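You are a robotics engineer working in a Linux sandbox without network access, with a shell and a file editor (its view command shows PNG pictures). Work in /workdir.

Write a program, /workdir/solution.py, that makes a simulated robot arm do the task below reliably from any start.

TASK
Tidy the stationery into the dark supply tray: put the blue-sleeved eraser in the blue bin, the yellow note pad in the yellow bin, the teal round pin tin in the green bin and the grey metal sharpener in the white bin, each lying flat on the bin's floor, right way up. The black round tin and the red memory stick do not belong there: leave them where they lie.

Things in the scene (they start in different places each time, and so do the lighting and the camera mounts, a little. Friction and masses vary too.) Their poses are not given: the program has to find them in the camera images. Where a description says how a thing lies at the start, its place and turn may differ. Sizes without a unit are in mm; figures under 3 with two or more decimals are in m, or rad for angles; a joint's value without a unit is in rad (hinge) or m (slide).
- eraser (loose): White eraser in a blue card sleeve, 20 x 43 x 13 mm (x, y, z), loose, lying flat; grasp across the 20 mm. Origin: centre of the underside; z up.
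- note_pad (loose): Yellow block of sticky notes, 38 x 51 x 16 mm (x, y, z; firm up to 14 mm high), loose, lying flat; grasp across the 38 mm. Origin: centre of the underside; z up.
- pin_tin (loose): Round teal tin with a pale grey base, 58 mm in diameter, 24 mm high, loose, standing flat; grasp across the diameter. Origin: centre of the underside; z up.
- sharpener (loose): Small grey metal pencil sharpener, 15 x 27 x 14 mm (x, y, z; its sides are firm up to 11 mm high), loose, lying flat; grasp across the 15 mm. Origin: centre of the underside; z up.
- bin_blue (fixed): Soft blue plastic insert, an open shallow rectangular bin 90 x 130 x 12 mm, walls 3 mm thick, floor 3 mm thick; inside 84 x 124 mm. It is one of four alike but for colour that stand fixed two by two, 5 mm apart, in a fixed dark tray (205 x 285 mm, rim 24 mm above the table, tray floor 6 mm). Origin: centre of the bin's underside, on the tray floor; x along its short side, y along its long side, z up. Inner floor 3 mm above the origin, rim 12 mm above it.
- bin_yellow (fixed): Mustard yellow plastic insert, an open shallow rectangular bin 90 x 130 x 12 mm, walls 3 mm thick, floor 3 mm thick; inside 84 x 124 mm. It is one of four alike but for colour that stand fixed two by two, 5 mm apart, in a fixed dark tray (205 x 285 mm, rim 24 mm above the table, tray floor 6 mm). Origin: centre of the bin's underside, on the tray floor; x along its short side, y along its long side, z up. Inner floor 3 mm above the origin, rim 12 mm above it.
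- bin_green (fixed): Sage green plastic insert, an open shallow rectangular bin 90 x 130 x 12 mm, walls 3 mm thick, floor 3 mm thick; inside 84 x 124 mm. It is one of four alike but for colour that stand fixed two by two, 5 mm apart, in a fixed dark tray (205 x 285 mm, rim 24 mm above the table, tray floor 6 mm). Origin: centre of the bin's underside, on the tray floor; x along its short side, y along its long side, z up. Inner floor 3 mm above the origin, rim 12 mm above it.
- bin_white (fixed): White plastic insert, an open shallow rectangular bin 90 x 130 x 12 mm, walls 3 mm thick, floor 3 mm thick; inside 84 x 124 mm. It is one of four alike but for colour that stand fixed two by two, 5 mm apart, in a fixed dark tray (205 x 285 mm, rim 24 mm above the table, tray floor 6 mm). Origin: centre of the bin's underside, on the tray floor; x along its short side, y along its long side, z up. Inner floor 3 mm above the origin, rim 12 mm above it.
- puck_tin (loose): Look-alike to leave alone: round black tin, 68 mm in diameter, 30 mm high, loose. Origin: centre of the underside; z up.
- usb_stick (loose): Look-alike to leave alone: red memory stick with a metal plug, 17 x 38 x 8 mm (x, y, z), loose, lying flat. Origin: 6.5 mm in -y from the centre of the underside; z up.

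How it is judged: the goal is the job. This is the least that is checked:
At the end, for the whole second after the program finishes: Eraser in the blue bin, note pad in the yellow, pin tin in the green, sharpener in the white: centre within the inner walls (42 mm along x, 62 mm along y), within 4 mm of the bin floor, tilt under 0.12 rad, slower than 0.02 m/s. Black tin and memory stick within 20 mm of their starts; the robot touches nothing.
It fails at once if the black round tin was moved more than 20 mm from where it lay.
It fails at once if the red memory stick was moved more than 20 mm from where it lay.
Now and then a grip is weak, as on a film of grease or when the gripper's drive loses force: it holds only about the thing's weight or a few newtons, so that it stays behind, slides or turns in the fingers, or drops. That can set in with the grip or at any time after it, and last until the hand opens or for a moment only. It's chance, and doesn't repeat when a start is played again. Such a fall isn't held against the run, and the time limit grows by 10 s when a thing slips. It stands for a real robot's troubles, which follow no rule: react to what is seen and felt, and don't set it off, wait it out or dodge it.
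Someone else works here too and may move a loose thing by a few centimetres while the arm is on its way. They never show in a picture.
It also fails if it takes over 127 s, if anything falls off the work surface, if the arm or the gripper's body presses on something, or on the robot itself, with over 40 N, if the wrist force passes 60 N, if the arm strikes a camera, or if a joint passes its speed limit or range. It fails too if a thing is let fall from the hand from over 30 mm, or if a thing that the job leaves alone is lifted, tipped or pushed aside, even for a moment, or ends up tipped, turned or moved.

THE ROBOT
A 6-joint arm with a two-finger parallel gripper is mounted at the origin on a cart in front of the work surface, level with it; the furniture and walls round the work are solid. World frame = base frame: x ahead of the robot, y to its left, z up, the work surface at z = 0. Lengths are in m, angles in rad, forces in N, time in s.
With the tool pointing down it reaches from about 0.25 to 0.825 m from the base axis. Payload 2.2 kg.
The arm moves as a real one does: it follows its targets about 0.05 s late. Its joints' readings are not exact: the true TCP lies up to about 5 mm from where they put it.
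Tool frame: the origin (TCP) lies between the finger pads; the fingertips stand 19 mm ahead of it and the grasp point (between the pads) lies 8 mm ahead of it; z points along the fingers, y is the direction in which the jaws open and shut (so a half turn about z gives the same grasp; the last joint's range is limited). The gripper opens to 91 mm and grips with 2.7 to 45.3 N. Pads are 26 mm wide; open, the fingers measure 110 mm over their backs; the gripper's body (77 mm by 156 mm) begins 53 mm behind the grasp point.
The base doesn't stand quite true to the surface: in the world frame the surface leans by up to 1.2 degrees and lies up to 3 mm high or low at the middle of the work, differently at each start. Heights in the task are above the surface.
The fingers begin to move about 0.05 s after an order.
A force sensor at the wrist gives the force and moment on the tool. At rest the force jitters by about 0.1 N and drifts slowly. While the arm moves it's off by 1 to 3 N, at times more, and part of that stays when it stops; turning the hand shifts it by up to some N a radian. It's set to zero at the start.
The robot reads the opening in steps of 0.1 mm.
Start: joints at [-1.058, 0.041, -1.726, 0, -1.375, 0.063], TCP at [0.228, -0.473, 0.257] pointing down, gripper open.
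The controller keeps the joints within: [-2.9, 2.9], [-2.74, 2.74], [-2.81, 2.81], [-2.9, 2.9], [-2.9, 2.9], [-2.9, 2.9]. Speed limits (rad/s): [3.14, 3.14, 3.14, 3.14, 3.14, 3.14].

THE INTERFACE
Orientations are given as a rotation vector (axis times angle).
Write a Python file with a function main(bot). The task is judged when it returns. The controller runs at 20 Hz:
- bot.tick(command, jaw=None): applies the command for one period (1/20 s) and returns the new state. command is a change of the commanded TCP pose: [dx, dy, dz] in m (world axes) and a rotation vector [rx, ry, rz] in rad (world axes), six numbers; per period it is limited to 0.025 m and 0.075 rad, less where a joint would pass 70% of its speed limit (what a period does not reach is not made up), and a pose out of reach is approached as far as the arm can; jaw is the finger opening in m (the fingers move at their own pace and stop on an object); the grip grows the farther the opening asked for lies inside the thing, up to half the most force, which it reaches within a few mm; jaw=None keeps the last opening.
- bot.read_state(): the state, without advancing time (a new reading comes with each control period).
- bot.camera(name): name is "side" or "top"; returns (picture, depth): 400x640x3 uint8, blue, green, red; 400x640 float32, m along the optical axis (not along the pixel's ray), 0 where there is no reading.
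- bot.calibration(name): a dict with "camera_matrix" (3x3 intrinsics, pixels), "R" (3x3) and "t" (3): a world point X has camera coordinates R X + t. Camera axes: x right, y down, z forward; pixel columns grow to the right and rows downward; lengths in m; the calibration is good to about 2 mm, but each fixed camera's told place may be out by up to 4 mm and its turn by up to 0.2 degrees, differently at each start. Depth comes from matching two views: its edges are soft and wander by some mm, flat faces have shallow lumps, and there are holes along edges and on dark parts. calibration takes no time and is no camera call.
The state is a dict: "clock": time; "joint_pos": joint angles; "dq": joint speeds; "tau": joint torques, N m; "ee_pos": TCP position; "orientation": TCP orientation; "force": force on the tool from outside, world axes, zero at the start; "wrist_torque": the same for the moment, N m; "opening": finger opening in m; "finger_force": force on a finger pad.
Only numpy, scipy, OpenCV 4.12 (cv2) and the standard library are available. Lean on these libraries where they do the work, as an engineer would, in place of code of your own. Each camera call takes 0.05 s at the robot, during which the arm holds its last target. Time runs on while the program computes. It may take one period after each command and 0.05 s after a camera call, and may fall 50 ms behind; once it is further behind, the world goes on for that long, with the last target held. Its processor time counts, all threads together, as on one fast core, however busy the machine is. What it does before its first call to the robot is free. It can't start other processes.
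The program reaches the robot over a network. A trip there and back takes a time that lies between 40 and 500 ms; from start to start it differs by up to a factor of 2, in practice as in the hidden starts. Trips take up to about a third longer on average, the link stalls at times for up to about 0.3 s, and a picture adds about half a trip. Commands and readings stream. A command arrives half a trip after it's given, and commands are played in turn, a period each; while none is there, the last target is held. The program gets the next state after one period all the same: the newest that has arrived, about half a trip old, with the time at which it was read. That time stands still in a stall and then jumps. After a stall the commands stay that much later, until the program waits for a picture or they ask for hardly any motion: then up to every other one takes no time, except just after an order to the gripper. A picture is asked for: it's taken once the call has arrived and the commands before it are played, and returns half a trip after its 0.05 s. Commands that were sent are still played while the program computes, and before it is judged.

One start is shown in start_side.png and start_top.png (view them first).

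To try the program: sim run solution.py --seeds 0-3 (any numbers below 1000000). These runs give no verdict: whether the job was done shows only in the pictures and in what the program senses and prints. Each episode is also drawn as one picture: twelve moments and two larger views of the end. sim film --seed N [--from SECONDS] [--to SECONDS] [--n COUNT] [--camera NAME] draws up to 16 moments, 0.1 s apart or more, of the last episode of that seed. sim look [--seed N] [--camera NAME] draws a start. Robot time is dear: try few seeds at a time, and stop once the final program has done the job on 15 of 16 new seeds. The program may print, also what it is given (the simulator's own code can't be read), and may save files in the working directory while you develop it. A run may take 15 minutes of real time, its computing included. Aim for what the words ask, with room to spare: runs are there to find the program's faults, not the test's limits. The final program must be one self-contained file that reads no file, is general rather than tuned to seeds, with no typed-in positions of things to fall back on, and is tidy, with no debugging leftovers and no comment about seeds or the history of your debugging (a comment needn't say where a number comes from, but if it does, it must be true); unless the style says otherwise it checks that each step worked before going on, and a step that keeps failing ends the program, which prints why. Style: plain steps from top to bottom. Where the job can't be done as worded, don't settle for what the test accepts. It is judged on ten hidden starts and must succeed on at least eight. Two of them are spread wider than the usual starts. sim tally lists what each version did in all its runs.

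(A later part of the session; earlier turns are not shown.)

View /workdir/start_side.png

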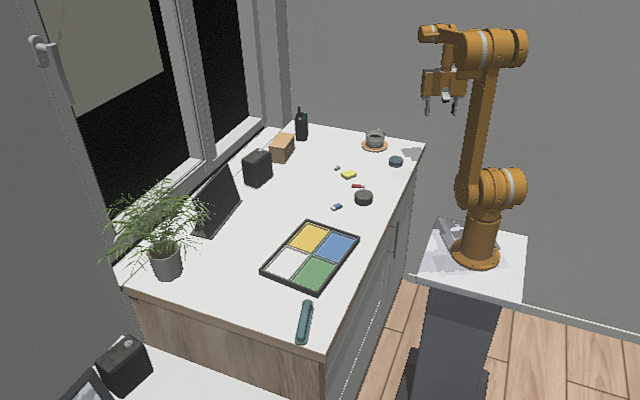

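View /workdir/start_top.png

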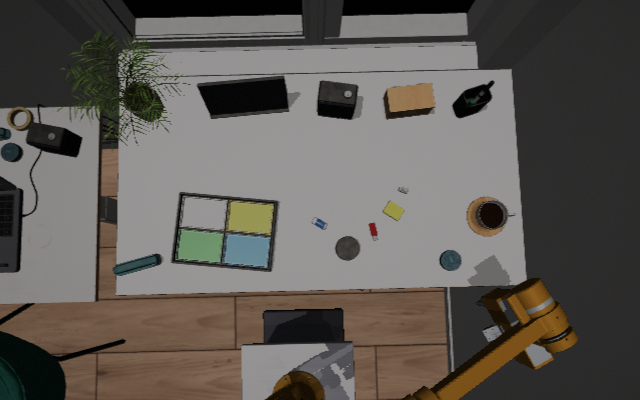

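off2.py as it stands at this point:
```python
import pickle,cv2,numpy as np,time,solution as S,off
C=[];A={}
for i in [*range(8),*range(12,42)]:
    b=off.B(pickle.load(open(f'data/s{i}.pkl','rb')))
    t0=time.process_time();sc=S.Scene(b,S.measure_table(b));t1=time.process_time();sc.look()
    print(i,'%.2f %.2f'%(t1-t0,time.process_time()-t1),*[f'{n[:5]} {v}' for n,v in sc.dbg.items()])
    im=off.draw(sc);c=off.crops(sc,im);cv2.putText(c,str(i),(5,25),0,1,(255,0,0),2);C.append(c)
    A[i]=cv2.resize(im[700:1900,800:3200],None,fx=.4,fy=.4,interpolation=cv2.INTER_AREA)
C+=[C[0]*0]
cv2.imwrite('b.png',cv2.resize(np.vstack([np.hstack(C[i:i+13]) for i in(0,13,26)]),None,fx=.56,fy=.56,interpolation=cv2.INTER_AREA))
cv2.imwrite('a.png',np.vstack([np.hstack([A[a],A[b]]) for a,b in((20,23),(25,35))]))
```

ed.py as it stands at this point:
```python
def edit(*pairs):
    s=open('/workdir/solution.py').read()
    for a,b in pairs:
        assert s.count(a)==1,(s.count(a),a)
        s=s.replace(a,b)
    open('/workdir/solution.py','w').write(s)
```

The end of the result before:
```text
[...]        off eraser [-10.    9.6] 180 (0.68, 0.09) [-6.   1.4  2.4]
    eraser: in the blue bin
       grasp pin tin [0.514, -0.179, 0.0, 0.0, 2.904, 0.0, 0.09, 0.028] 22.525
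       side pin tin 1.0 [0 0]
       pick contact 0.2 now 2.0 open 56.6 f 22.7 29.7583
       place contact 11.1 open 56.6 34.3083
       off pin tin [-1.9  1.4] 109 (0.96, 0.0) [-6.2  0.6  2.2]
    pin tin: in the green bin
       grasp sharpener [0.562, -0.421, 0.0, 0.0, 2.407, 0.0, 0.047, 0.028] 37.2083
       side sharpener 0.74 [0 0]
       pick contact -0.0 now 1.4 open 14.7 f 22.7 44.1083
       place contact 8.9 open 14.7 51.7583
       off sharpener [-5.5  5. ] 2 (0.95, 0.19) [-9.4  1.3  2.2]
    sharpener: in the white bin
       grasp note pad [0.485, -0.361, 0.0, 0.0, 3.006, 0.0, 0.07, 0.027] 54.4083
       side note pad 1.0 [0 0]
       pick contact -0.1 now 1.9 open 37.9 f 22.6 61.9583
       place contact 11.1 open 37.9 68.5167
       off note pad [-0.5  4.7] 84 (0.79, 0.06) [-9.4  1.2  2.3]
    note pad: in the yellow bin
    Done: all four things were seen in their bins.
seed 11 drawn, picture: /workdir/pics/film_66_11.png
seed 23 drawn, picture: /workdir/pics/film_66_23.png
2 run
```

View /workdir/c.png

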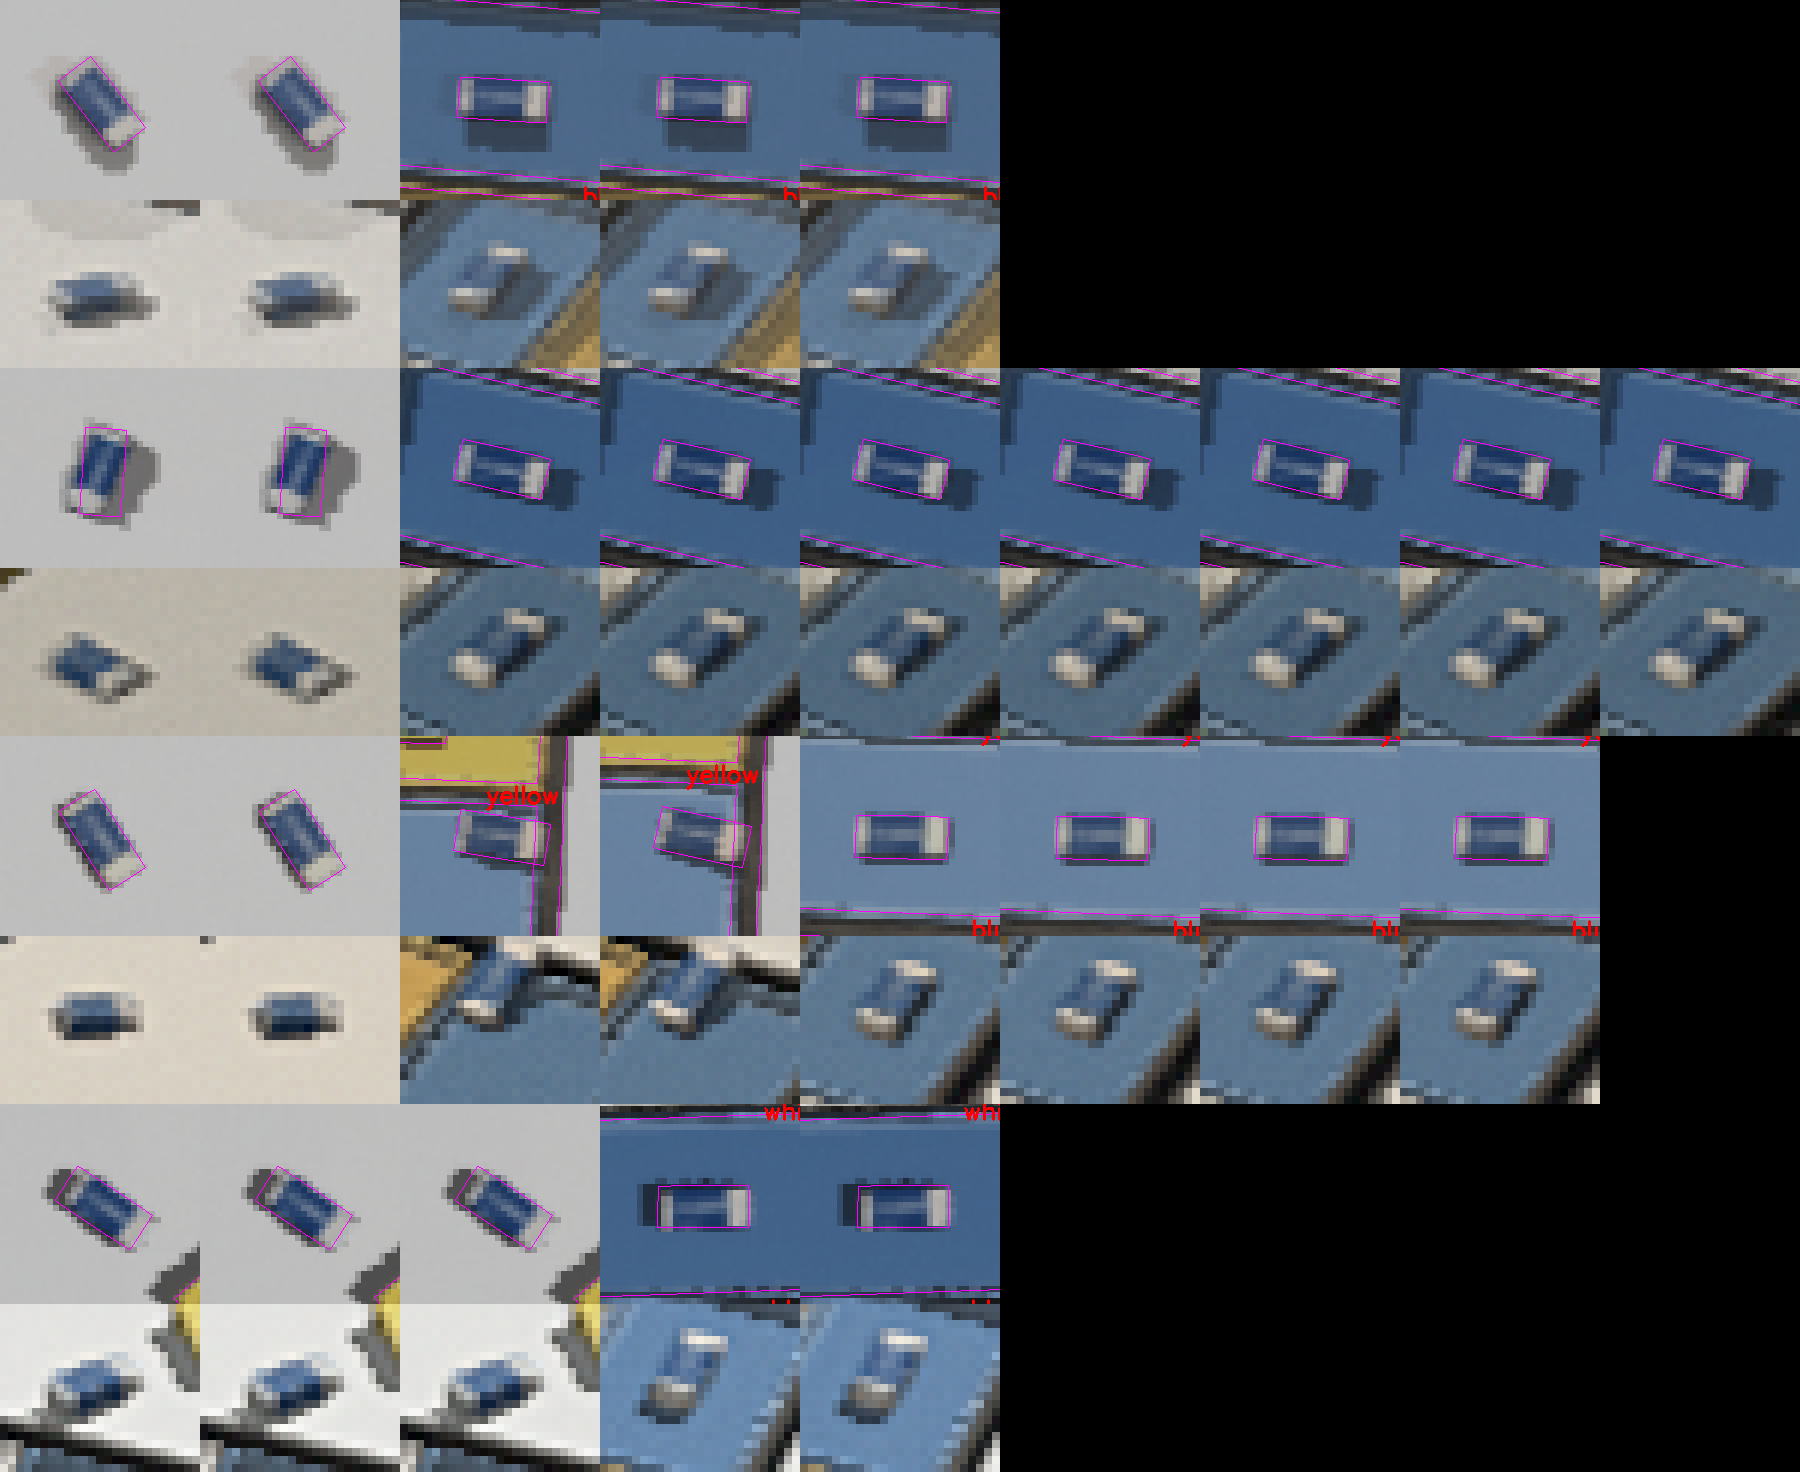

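```bash
cd /workdir; OMP_NUM_THREADS=1 OPENBLAS_NUM_THREADS=1 python3 off2.py | grep -v tray | python3 -c "
import sys,re,numpy as np
a=np.array([[list(map(float,p)) for p in re.findall(r'\(([\d.]+), ([\d.]+)\)',l)] for l in sys.stdin]);print(a.shape,'weakest true',a[...,0].min(0),'strongest rival',a[...,1].max(0))"
cp solution.py solution_dbg.py; sed -i '/#DBG/d' solution.py; grep -n -i 'dbg\|seed' solution.py; awk 'length>120{print FILENAME":"NR": "$0}' solution.py; wc -l solution.py; sed -n '/^def stand_clear/,$p' solution.py
```

```text
(38, 6, 2) weakest true [0.84 0.86 0.88 0.57 0.76 0.75] strongest rival [0.02 0.04 0.06 0.   0.05 0.38]
solution.py:426:     path = min(((1 - share) ** 2 * start + 2 * share * (1 - share) * bend + share**2 * goal for bend in bends), key=cost)
708 solution.py
def stand_clear(hand, viewpoint):
    """Take the hand out of the cameras' view of the table."""
    if hand.target[2] < HOVER:
        hand.go_to_height(HOVER, 0.12)
    hand.swing_to(viewpoint, np.clip(hand.yaw, -0.6, 1.6))


def look_for(hand, scene, names):
    """Look at the table, with the arm and its shadow elsewhere if a thing does not show."""
    for viewpoint in VIEWPOINTS:
        stand_clear(hand, viewpoint)
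        scene.look()
        missing = [name for name in names if name not in scene.things]
        if not missing:
            return
    raise StepFailed(f"cannot see the {' or the '.join(missing)}")


def reach_over(hand, scene, name):
    """Bring the open hand over a thing, and make sure that it has not been moved meanwhile."""
    seen_twice = False
    for _ in range(ATTEMPTS):
        grasp, thing = plan_grasp(scene, name), scene.things[name]
        hand.order_jaws(grasp.opening)
        hover = max(HOVER, thing.base + thing.size[2] + 0.75 * grasp.opening)  # no finger in the side view's way
        hand.swing_to([*grasp.xy, hover], hand.nearest_yaw(grasp.yaw, grasp.xy))
        hand.settle()
        if seen_twice or scene.still_there(name):
            return grasp
        print(f"{name}: may have been moved, looking again")
        look_for(hand, scene, [name])
        seen_twice = np.linalg.norm(scene.things[name].xy - thing.xy) < 0.004
    raise StepFailed("it does not stay in one place")


def pick_up(hand, scene, name, grasp):
    """Feel the way down beside a thing and grip it just above what it stands on."""
    thing = scene.things[name]
    tops = [other.base + other.size[2] for other in [scene.tray, *scene.things.values()]
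            if other.distance(grasp.xy) < 0.07]
    hand.go_to_height(max(tops) + hand.height_doubt + 0.003 + (thing.size[2] / 2 if thing.base else 0))
    hand.settle()
    if grasp.level > thing.base:
        contact = hand.feel_down(grasp.level, grasp.level)
    else:
        contact = hand.touch_down(thing.base)
    if contact is not None:
        if contact > max(thing.base + thing.size[2] - 0.003, grasp.level + 0.003):
            raise StepFailed("the fingers landed on top of something")
        if abs(contact - thing.base) < hand.height_doubt:
            hand.correct([0, 0, thing.base - contact])
            hand.height_doubt = 0.003

    length, width = thing.size[:2]
    hand.set_jaws(width - SQUEEZE)
    if hand.state["opening"] > width + 0.0015:  # if it is caught by its corners, a second bite squares it
        hand.set_jaws(min(hand.state["opening"] + 0.008, grasp.opening))
        hand.set_jaws(width - SQUEEZE)
    if not width - 0.003 < hand.state["opening"] < length + 0.005:
        raise StepFailed(f"the jaws stopped {hand.state['opening'] * 1000:.0f} mm apart, which is not its size")


def carry_to_bin(hand, scene, name, grasp):
    """Lift the thing in the hand and bring it over the middle of its bin, square to the walls."""
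    thing, goal = scene.things[name], scene.bins[BIN_FOR[name]]
    jaws_lengthwise = hand.state["opening"] > 0.025  # a wide grip needs the bin's length to open in
    yaw = hand.nearest_yaw(goal.yaw + (np.pi / 2 if jaws_lengthwise else 0), goal.xy)
    off_centre = axes(hand.yaw) @ (grasp.xy - thing.xy)
    path, height = plan_carry(scene, name, grasp.xy, goal.xy + off_centre @ axes(yaw))
    hand.go_to_height(height + grasp.level - thing.base, 0.08, holding=thing.size[1])
    hand.follow(np.c_[path, np.full(len(path), hand.target[2])], yaw, 0.28, holding=thing.size[1])
    hand.settle()
    hand.check_grip(thing.size[1])


def set_down(hand, scene):
    """Lower the thing in the hand until it is borne, then let go."""
    contact = hand.touch_down(scene.ground_level(hand.target[:2]) + 0.001)
    hand.set_jaws(hand.state["opening"] + 0.014)
    if hand.state["opening"] < hand.jaw - 0.004:
        raise StepFailed("the jaws did not open")


def look_at_result(hand, scene, name):
    """See where a thing was put. The jaws had centred it, so a miss across them is the hand's own error."""
    released, jaw_axis = hand.position()[:2], axes(hand.yaw)[1]
    look_for(hand, scene, [name])
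    miss = (scene.things[name].xy - released) @ jaw_axis
    if abs(miss) < 0.015:
        hand.correct([*(0.65 * miss * jaw_axis), 0])


def put_away(hand, scene, name):
    """Move one thing into its bin, starting over from wherever it lies if a step fails."""
    for _ in range(ATTEMPTS):
        try:
            grasp = reach_over(hand, scene, name)
            pick_up(hand, scene, name, grasp)
            carry_to_bin(hand, scene, name, grasp)
            set_down(hand, scene)
            look_at_result(hand, scene, name)
            reason = "it does not lie inside the bin"
        except StepFailed as failure:
            reason = str(failure)
            print(f"{name}: {reason}")
            hand.wait(8)
            if hand.state["opening"] > hand.jaw + 0.003:  # something is still between the fingers
                set_down(hand, scene)
            look_for(hand, scene, [name])
        if scene.in_bin(name):
            print(f"{name}: in the {BIN_FOR[name]} bin")
            return
    raise StepFailed(f"gave up on the {name} after {ATTEMPTS} attempts: {reason}")


def main(bot):
    try:
        # 1. Measure the work surface, then find the tray and the things on the table.
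        table = measure_table(bot)
        hand = Hand(bot, table)
        stand_clear(hand, VIEWPOINTS[0])
        scene = Scene(bot, table)
        look_for(hand, scene, SIZE)

        # 2. Put the things away, each time the one with the most room round it.
        waiting = list(BIN_FOR)
        while waiting:
            if any(name not in scene.things for name in waiting):
                look_for(hand, scene, waiting)
            name = max(waiting, key=lambda name: plan_grasp(scene, name).merit)
            put_away(hand, scene, name)
            waiting.remove(name)

        # 3. Put back anything that has been disturbed since.
        for name in BIN_FOR:
            if name not in scene.things:
                look_for(hand, scene, [name])
            if not scene.in_bin(name):
                put_away(hand, scene, name)

        # 4. Confirm the result from the last look.
        astray = [name for name in BIN_FOR if not scene.in_bin(name)]
        if astray:
            raise StepFailed(f"not in place at the end: {', '.join(astray)}")
        print("Done: all four things were seen in their bins.")
    except StepFailed as failure:
        print(f"Stopped: {failure}.")
```

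```bash
cd /workdir; python3 - <<'E'
from ed import edit
edit(("    contact = hand.touch_down(scene.ground_level","    hand.touch_down(scene.ground_level"),
("    path = min(((1 - share) ** 2 * start + 2 * share * (1 - share) * bend + share**2 * goal for bend in bends), key=cost)\n",
"    curves = [(1 - share) ** 2 * start + 2 * share * (1 - share) * bend + share**2 * goal for bend in bends]\n    path = min(curves, key=cost)\n"))
E
sim run solution.py --seeds 100-107 | tee f1.log | grep -v 'in the .* bin$\|printed:\|drawn'
cat > ends.py <<'E'
import sys,re,cv2,numpy as np
T=[]
for s,f in re.findall(r'seed (\d+) drawn, picture: (\S+)',open(sys.argv[1]).read()):
    im=cv2.resize(cv2.imread(f)[815:1005,105:505],None,fx=2.4,fy=2.4,interpolation=cv2.INTER_CUBIC);cv2.putText(im,s,(5,30),0,1,(0,0,255),2);T.append(im)
T+=[T[0]*0]*(len(T)%2)
cv2.imwrite('a.png',np.vstack([np.hstack(T[i:i+2]) for i in range(0,len(T),2)]))
E
python3 ends.py f1.log
```

View /workdir/a.png

```text
seed 100: ran (69.41 s, 1.39 s of it while the program computed)
  peaks (forces smoothed over 0.04 s; joint_speed as a share of its limit): {'wrist_N': 12.94, 'joint_speed': 0.57}
    Done: all four things were seen in their bins.
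seed 101: ran (71.29 s, 1.46 s of it while the program computed)
  peaks (forces smoothed over 0.04 s; joint_speed as a share of its limit): {'wrist_N': 13.14, 'joint_speed': 0.5}
    Done: all four things were seen in their bins.
seed 102: ran (71.43 s, 1.44 s of it while the program computed)
  peaks (forces smoothed over 0.04 s; joint_speed as a share of its limit): {'wrist_N': 12.78, 'joint_speed': 0.58}; upsets: ['eraser was moved 26 mm at 1.4 s']
    Done: all four things were seen in their bins.
seed 103: ran (71.38 s, 1.43 s of it while the program computed)
  peaks (forces smoothed over 0.04 s; joint_speed as a share of its limit): {'wrist_N': 19.52, 'joint_speed': 0.58}; upsets: ['eraser was moved 18 mm at 7.6 s']
    Done: all four things were seen in their bins.
seed 104: ran (76.56 s, 1.64 s of it while the program computed)
  peaks (forces smoothed over 0.04 s; joint_speed as a share of its limit): {'wrist_N': 16.34, 'joint_speed': 0.45}
    sharpener: may have been moved, looking again
    Done: all four things were seen in their bins.
seed 105: ran (70.68 s, 1.44 s of it while the program computed)
  peaks (forces smoothed over 0.04 s; joint_speed as a share of its limit): {'wrist_N': 12.76, 'joint_speed': 0.57}; upsets: ['eraser was moved 29 mm at 2.2 s']
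    Done: all four things were seen in their bins.
seed 106: ran (72.37 s, 1.38 s of it while the program computed)
  peaks (forces smoothed over 0.04 s; joint_speed as a share of its limit): {'wrist_N': 20.41, 'joint_speed': 0.58}
    Done: all four things were seen in their bins.
seed 107: ran (68.61 s, 1.47 s of it while the program computed)
  peaks (forces smoothed over 0.04 s; joint_speed as a share of its limit): {'wrist_N': 9.3, 'joint_speed': 0.55}
    Done: all four things were seen in their bins.
8 run
```

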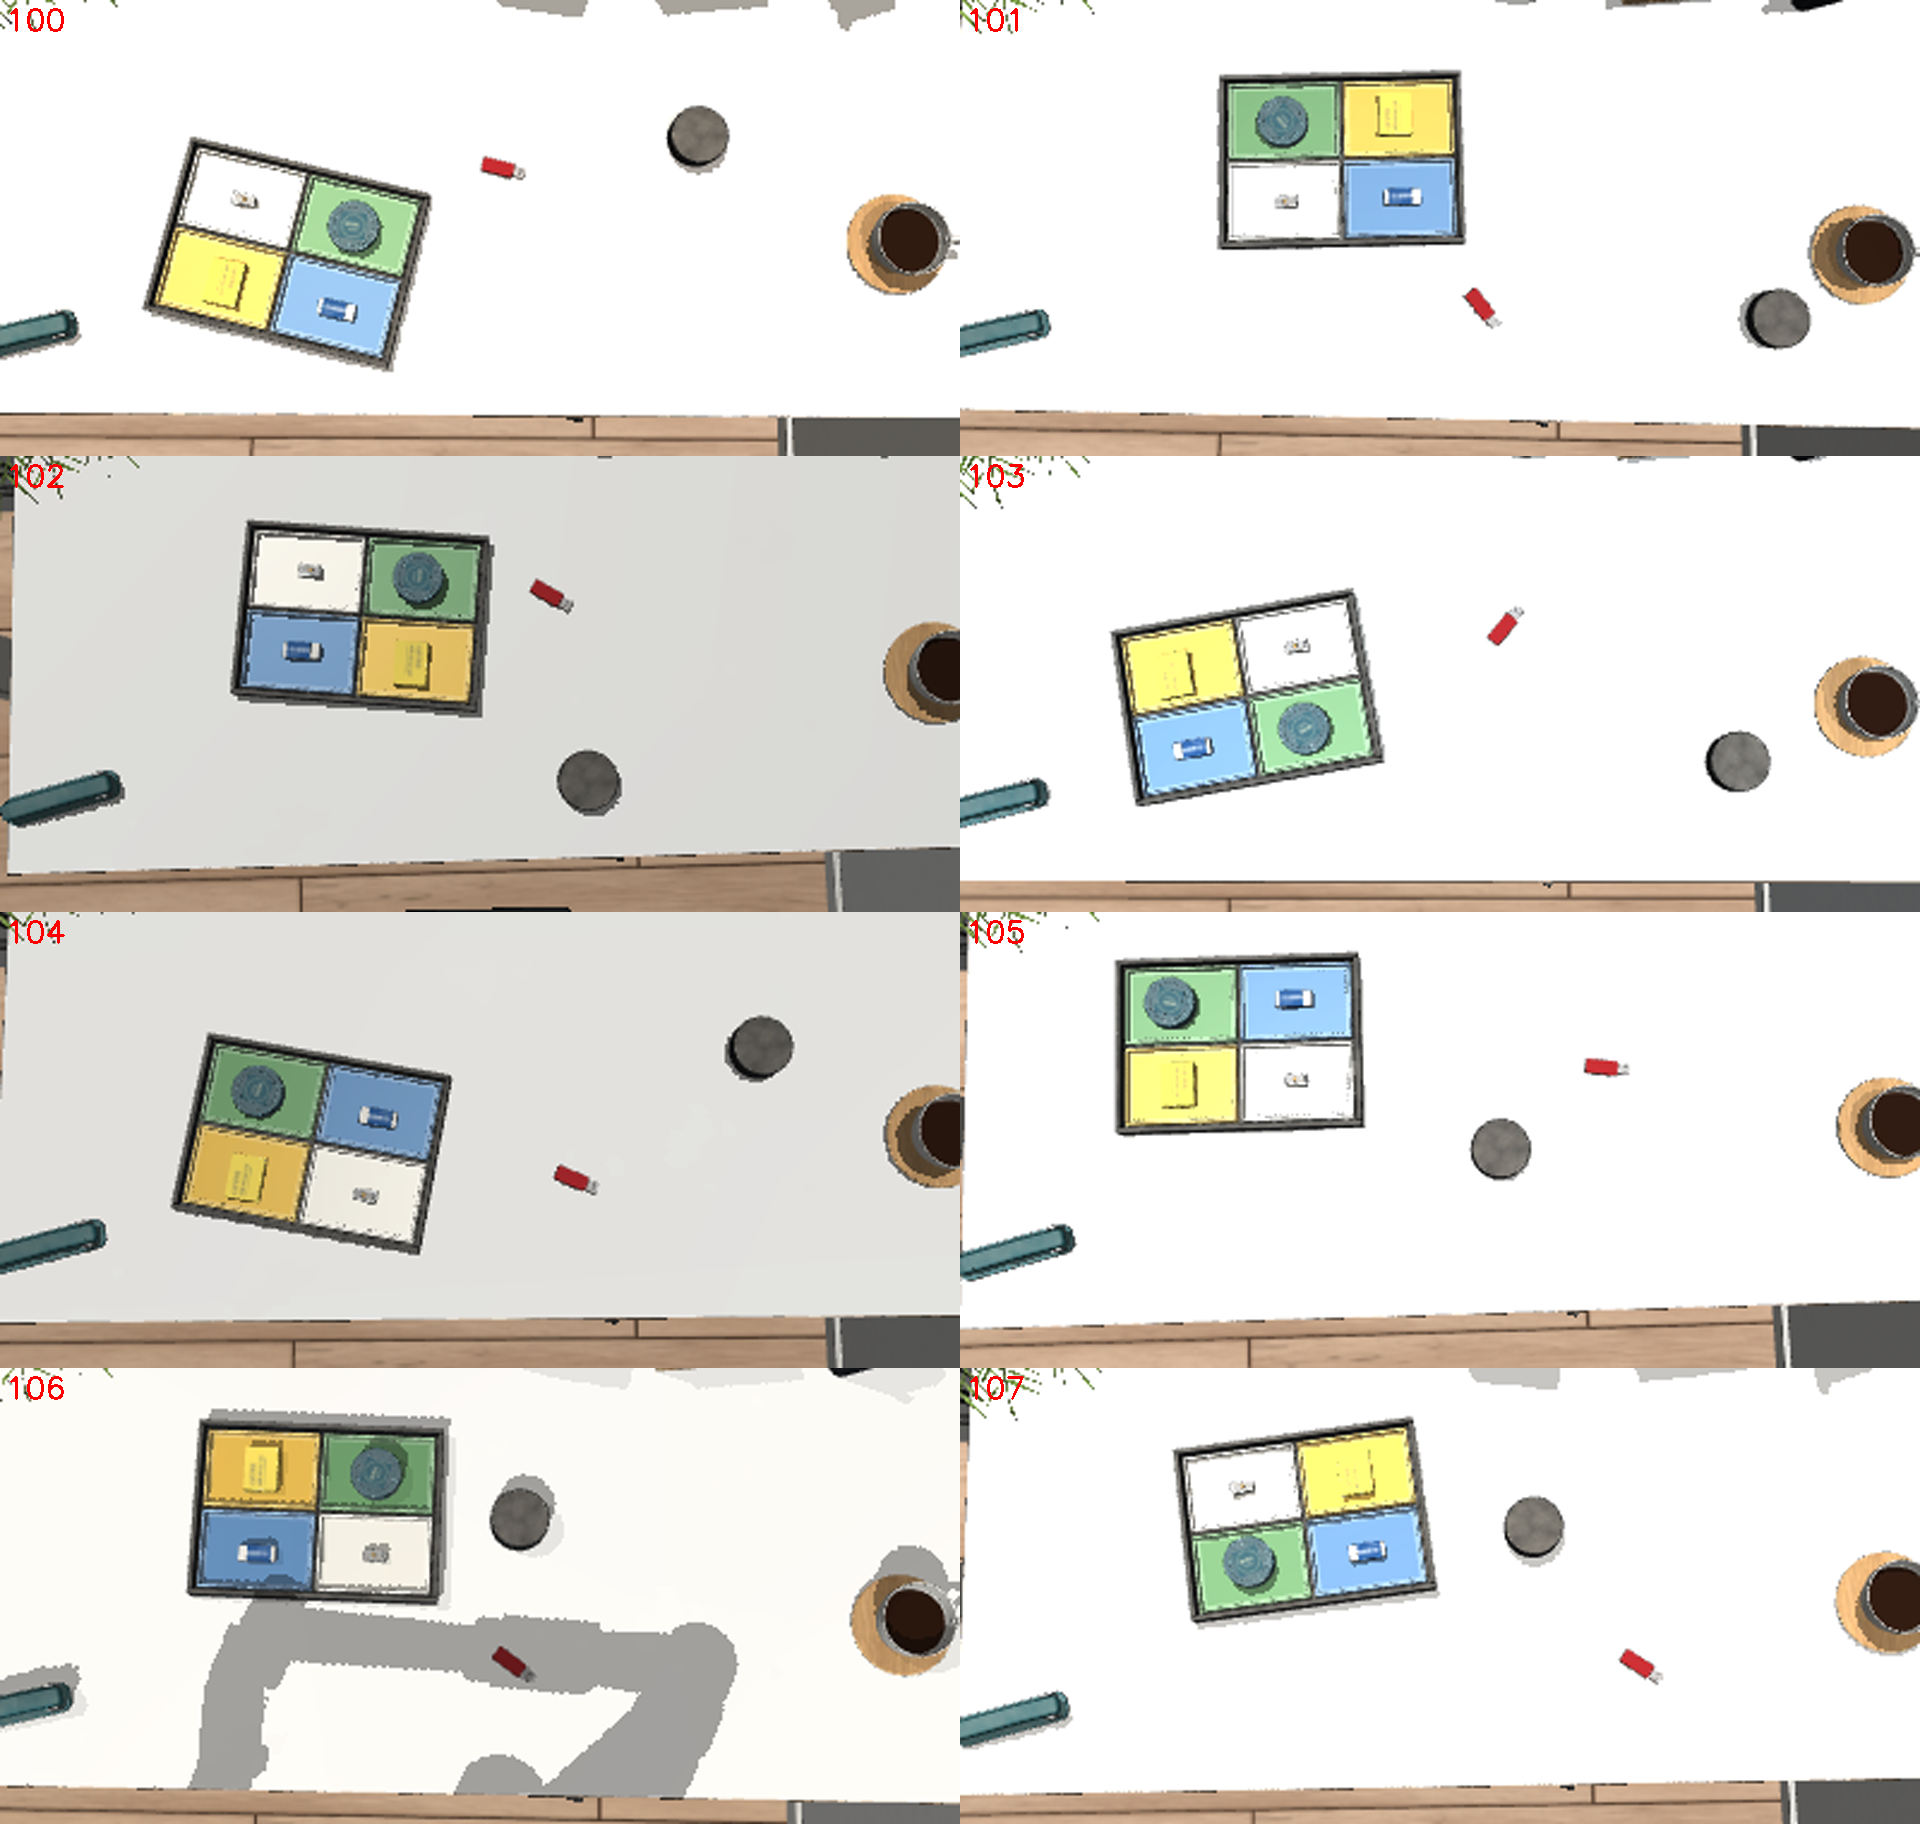

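```bash
cd /workdir; sim run solution.py --seeds 108-115 | tee f2.log | grep -v 'in the .* bin$\|printed:\|drawn'; python3 ends.py f2.log; sim film --seed 100 --n 2 --camera top
```

View /workdir/a.png

```text
seed 108: ran (68.8 s, 1.47 s of it while the program computed)
  peaks (forces smoothed over 0.04 s; joint_speed as a share of its limit): {'wrist_N': 10.41, 'joint_speed': 0.54}; upsets: ['eraser was moved 27 mm at 6.7 s']
    Done: all four things were seen in their bins.
seed 109: ran (69.34 s, 1.38 s of it while the program computed)
  peaks (forces smoothed over 0.04 s; joint_speed as a share of its limit): {'wrist_N': 18.77, 'joint_speed': 0.52}
    Done: all four things were seen in their bins.
seed 110: ran (78.13 s, 1.59 s of it while the program computed)
  peaks (forces smoothed over 0.04 s; joint_speed as a share of its limit): {'wrist_N': 10.78, 'joint_speed': 0.57}
    eraser: it slipped out of the grip
    Done: all four things were seen in their bins.
seed 111: ran (67.7 s, 1.44 s of it while the program computed)
  peaks (forces smoothed over 0.04 s; joint_speed as a share of its limit): {'wrist_N': 11.89, 'joint_speed': 0.57}
    Done: all four things were seen in their bins.
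seed 112: ran (70.73 s, 1.4 s of it while the program computed)
  peaks (forces smoothed over 0.04 s; joint_speed as a share of its limit): {'wrist_N': 11.51, 'joint_speed': 0.37}
    Done: all four things were seen in their bins.
seed 113: ran (70.06 s, 1.35 s of it while the program computed)
  peaks (forces smoothed over 0.04 s; joint_speed as a share of its limit): {'wrist_N': 10.28, 'joint_speed': 0.49}
    Done: all four things were seen in their bins.
seed 114: ran (74.43 s, 1.45 s of it while the program computed)
  peaks (forces smoothed over 0.04 s; joint_speed as a share of its limit): {'wrist_N': 11.65, 'joint_speed': 0.57}
    Done: all four things were seen in their bins.
seed 115: ran (68.5 s, 1.39 s of it while the program computed)
  peaks (forces smoothed over 0.04 s; joint_speed as a share of its limit): {'wrist_N': 10.39, 'joint_speed': 0.51}
    Done: all four things were seen in their bins.
8 run
picture: /workdir/pics/part_0_100.png
```

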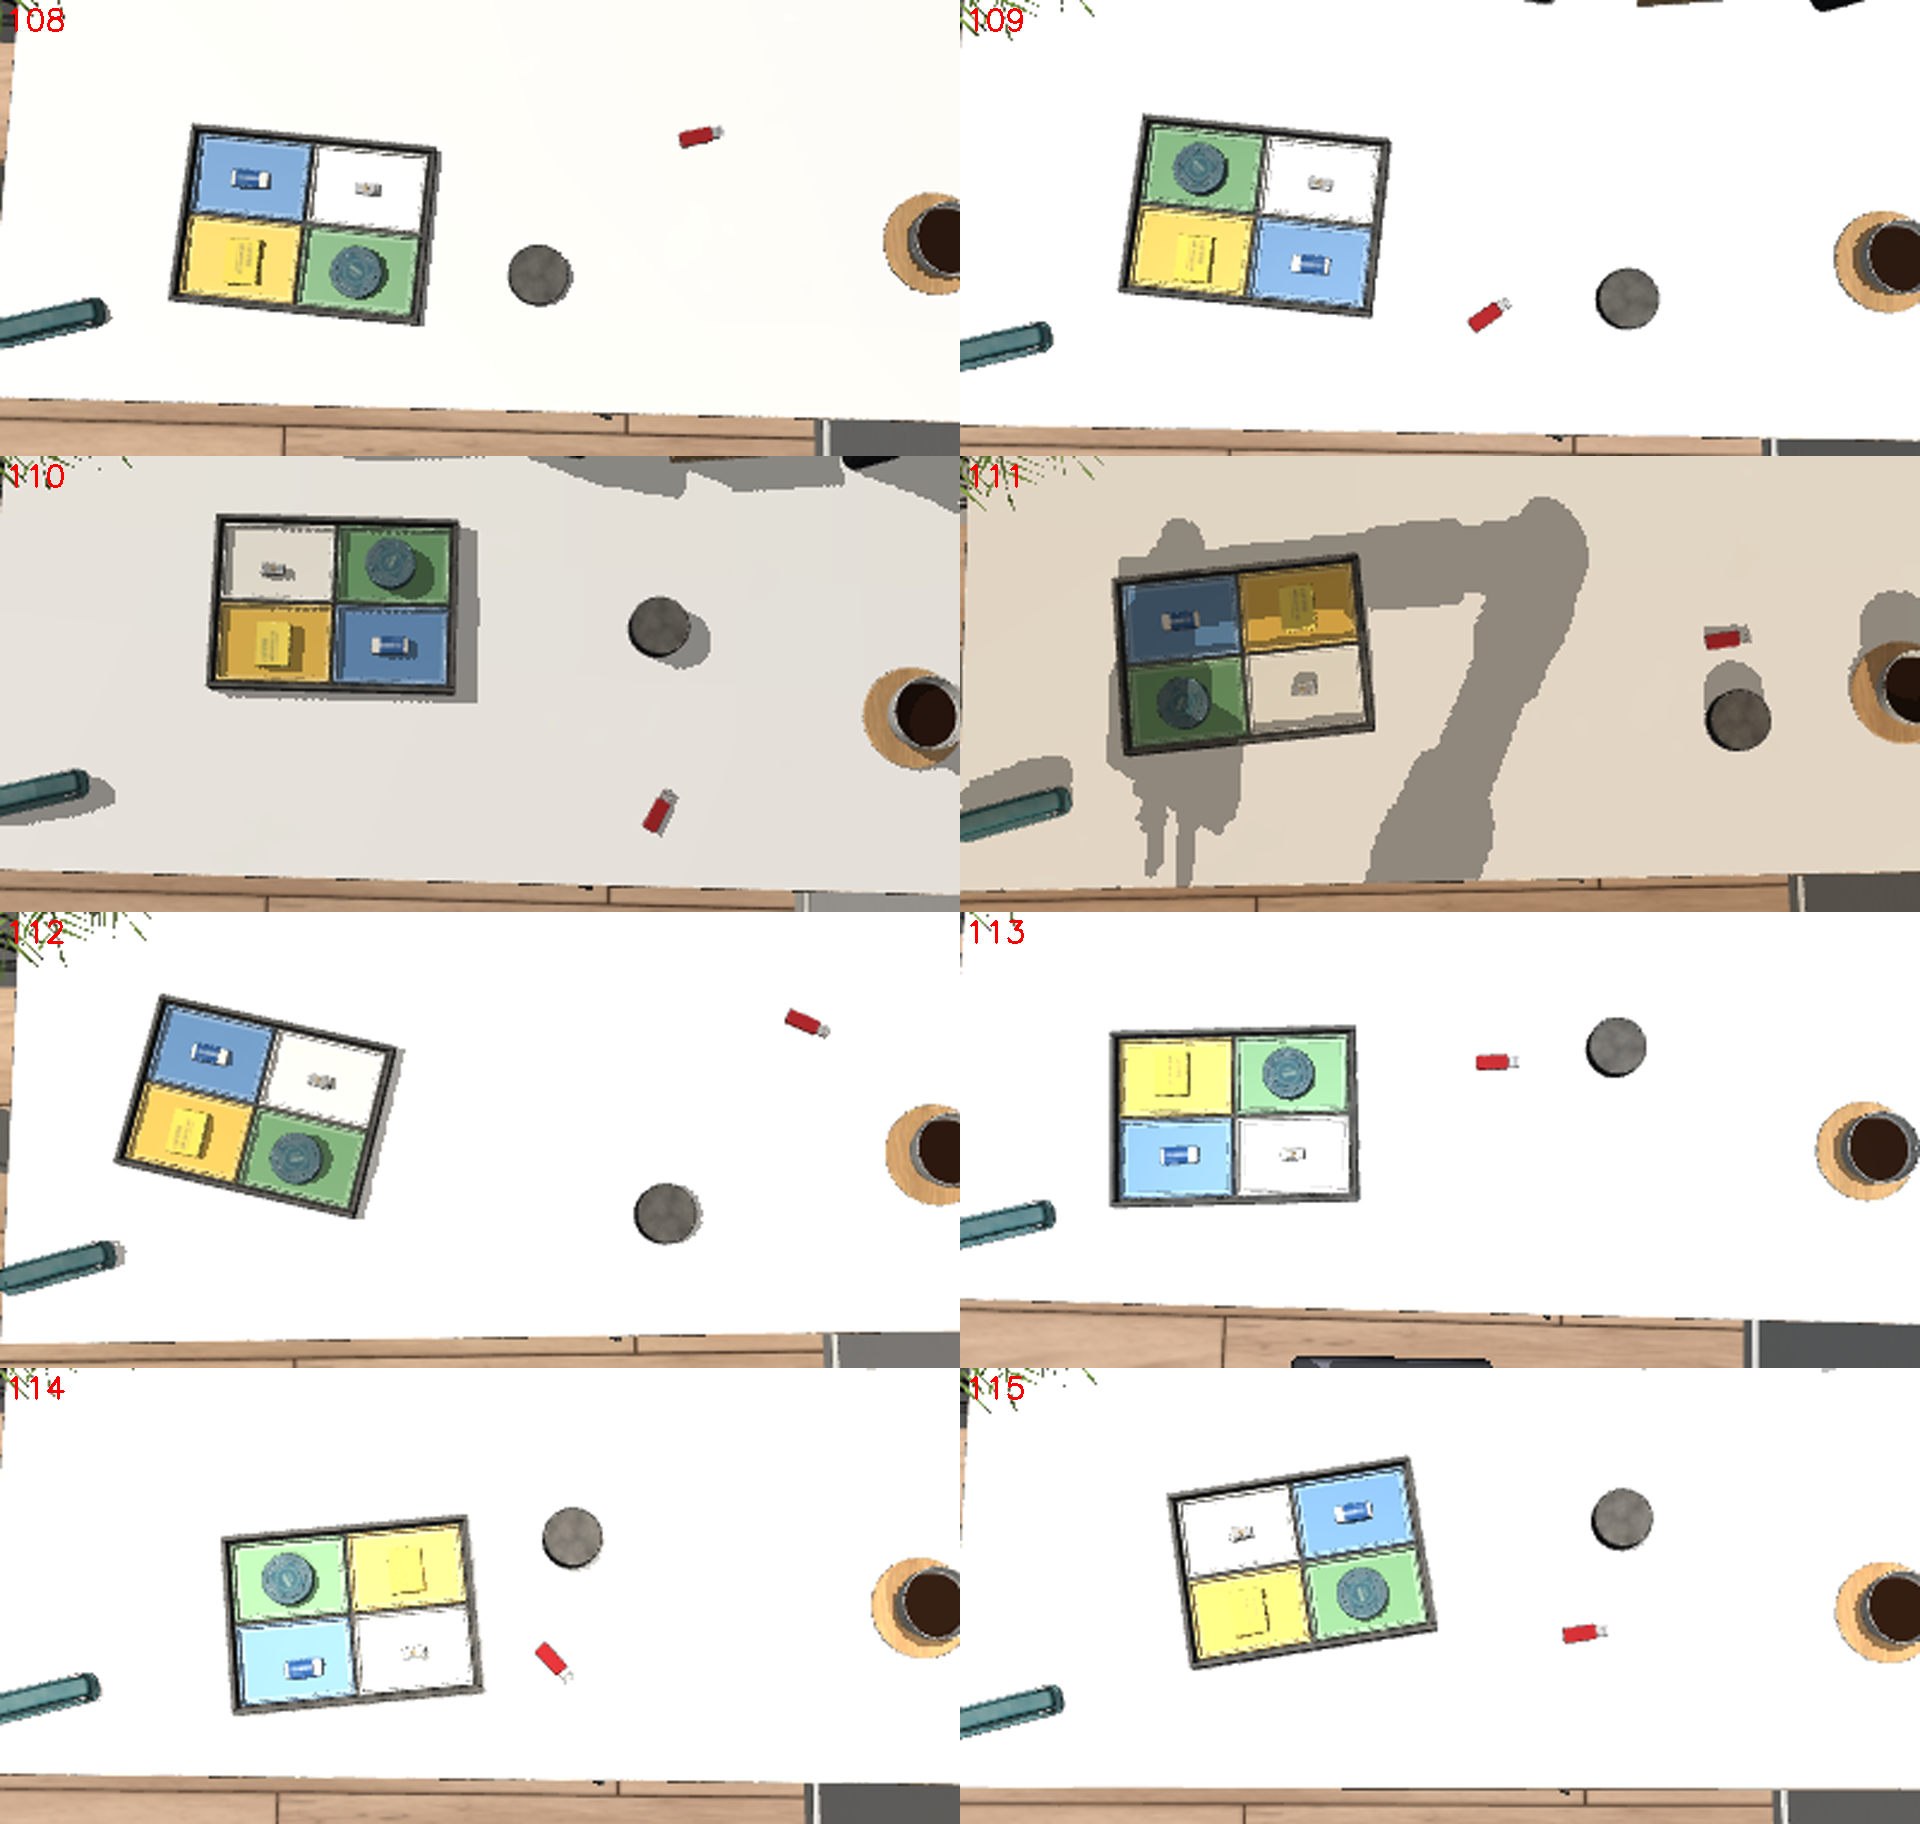

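```bash
cd /workdir; for s in $(seq 100 115); do sim film --seed $s --n 2 --camera top; done > films.log; python3 - <<'E'
import re,cv2,numpy as np
T=[]
for f in re.findall(r'picture: (\S+)',open('films.log').read()):
    im=cv2.imread(f);h=im.shape[0];w=min(im.shape[1]//2,h*4//3);a,b=im[:,:w],im[:,w:2*w]
    g=lambda x:cv2.cvtColor(x,cv2.COLOR_BGR2GRAY)
    o=np.dstack([g(a),g(b),g(a)])[int(.31*h):int(.72*h),int(.42*w):int(.85*w)]
    o=cv2.resize(o,(480,344),interpolation=cv2.INTER_CUBIC);cv2.putText(o,f[-7:-4],(5,25),0,.8,(0,0,255),2);T.append(o)
print(im.shape);cv2.imwrite('a.png',np.vstack([np.hstack(T[i:i+4]) for i in range(0,16,4)]))
E
sim tally
```

View /workdir/a.png

```text
(450, 1200, 3)
version 1, probe.py: 8 runs, on seeds 0-7; peak wrist force 0 N, highest fall 0 mm, largest shift of a thing to be left alone 0 mm
version 2, probe2.py: 1 runs, on seeds 5; peak wrist force 7 N, highest fall 0 mm, largest shift of a thing to be left alone 0 mm
version 3, dev.py: 4 runs, on seeds 0-3; peak wrist force 40 N, highest fall 1 mm, largest shift of a thing to be left alone 0 mm
version 4, dev.py: 6 runs, on seeds 1,4-8; peak wrist force 60 N, highest fall 0 mm, largest shift of a thing to be left alone 0 mm
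version 5, dev.py: 5 runs, on seeds 5,8-11; peak wrist force 14 N, highest fall 0 mm, largest shift of a thing to be left alone 0 mm
version 6, probe3.py: 1 runs, on seeds 0; peak wrist force 19 N, highest fall 0 mm, largest shift of a thing to be left alone 0 mm
version 7, probe.py: 30 runs, on seeds 12-41; peak wrist force 0 N, highest fall 0 mm, largest shift of a thing to be left alone 0 mm
version 8, dev.py: 5 runs, on seeds 20,23,25,33,35; peak wrist force 16 N, highest fall 0 mm, largest shift of a thing to be left alone 0 mm
version 9, drop.py: 4 runs, on seeds 12-13,15,17; peak wrist force 28 N, highest fall 12 mm, largest shift of a thing to be left alone 0 mm
version 10, dev.py: 2 runs, on seeds 11,23; peak wrist force 12 N, highest fall 0 mm, largest shift of a thing to be left alone 0 mm
version 11, solution.py as it stands: 16 runs, on seeds 100-115; peak wrist force 20 N, highest fall 0 mm, largest shift of a thing to be left alone 0 mm
```

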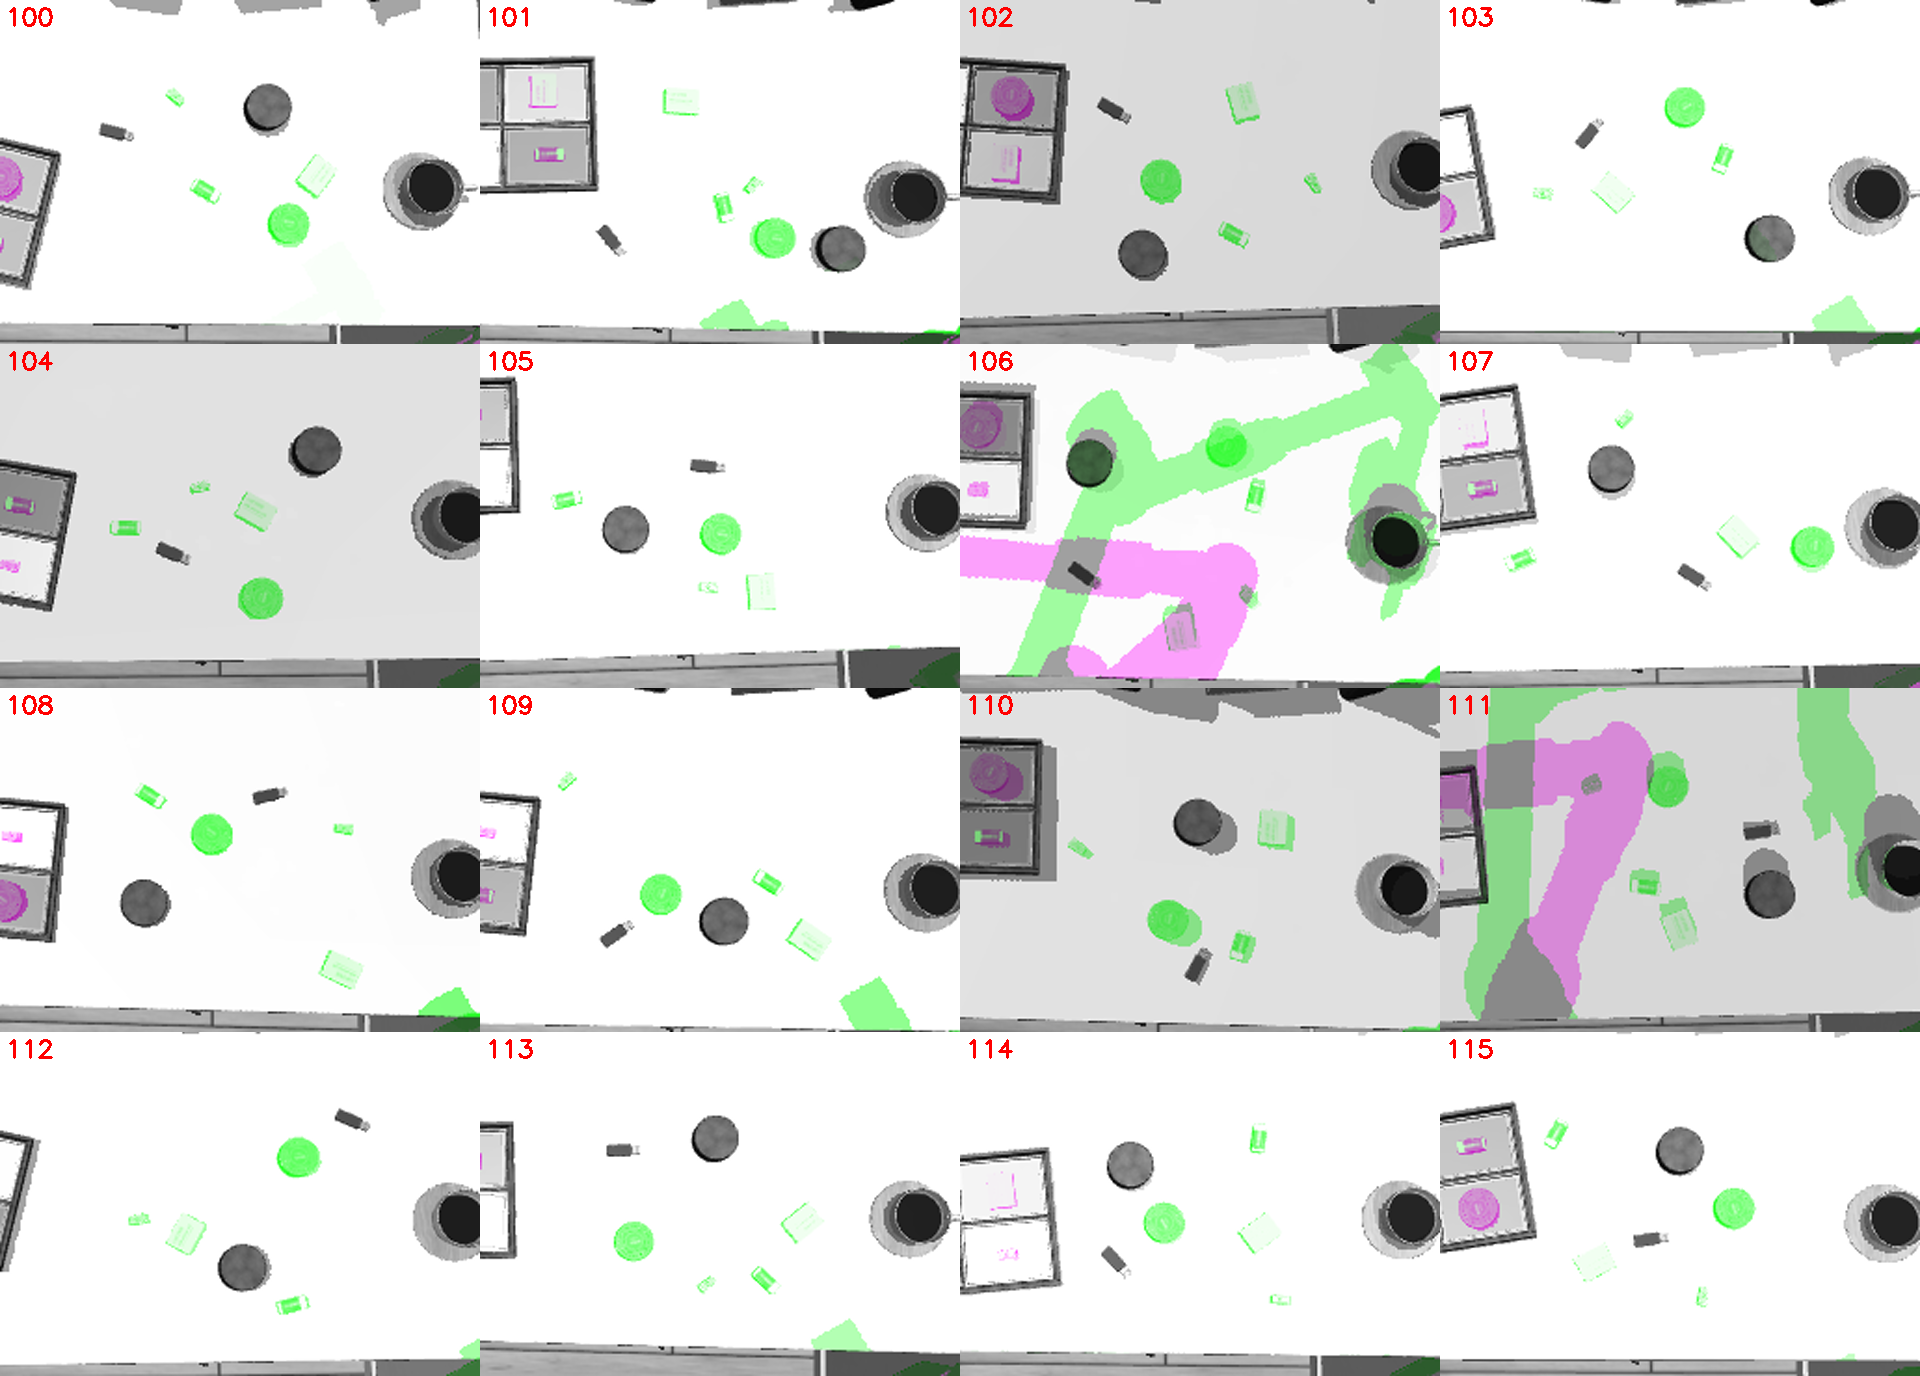

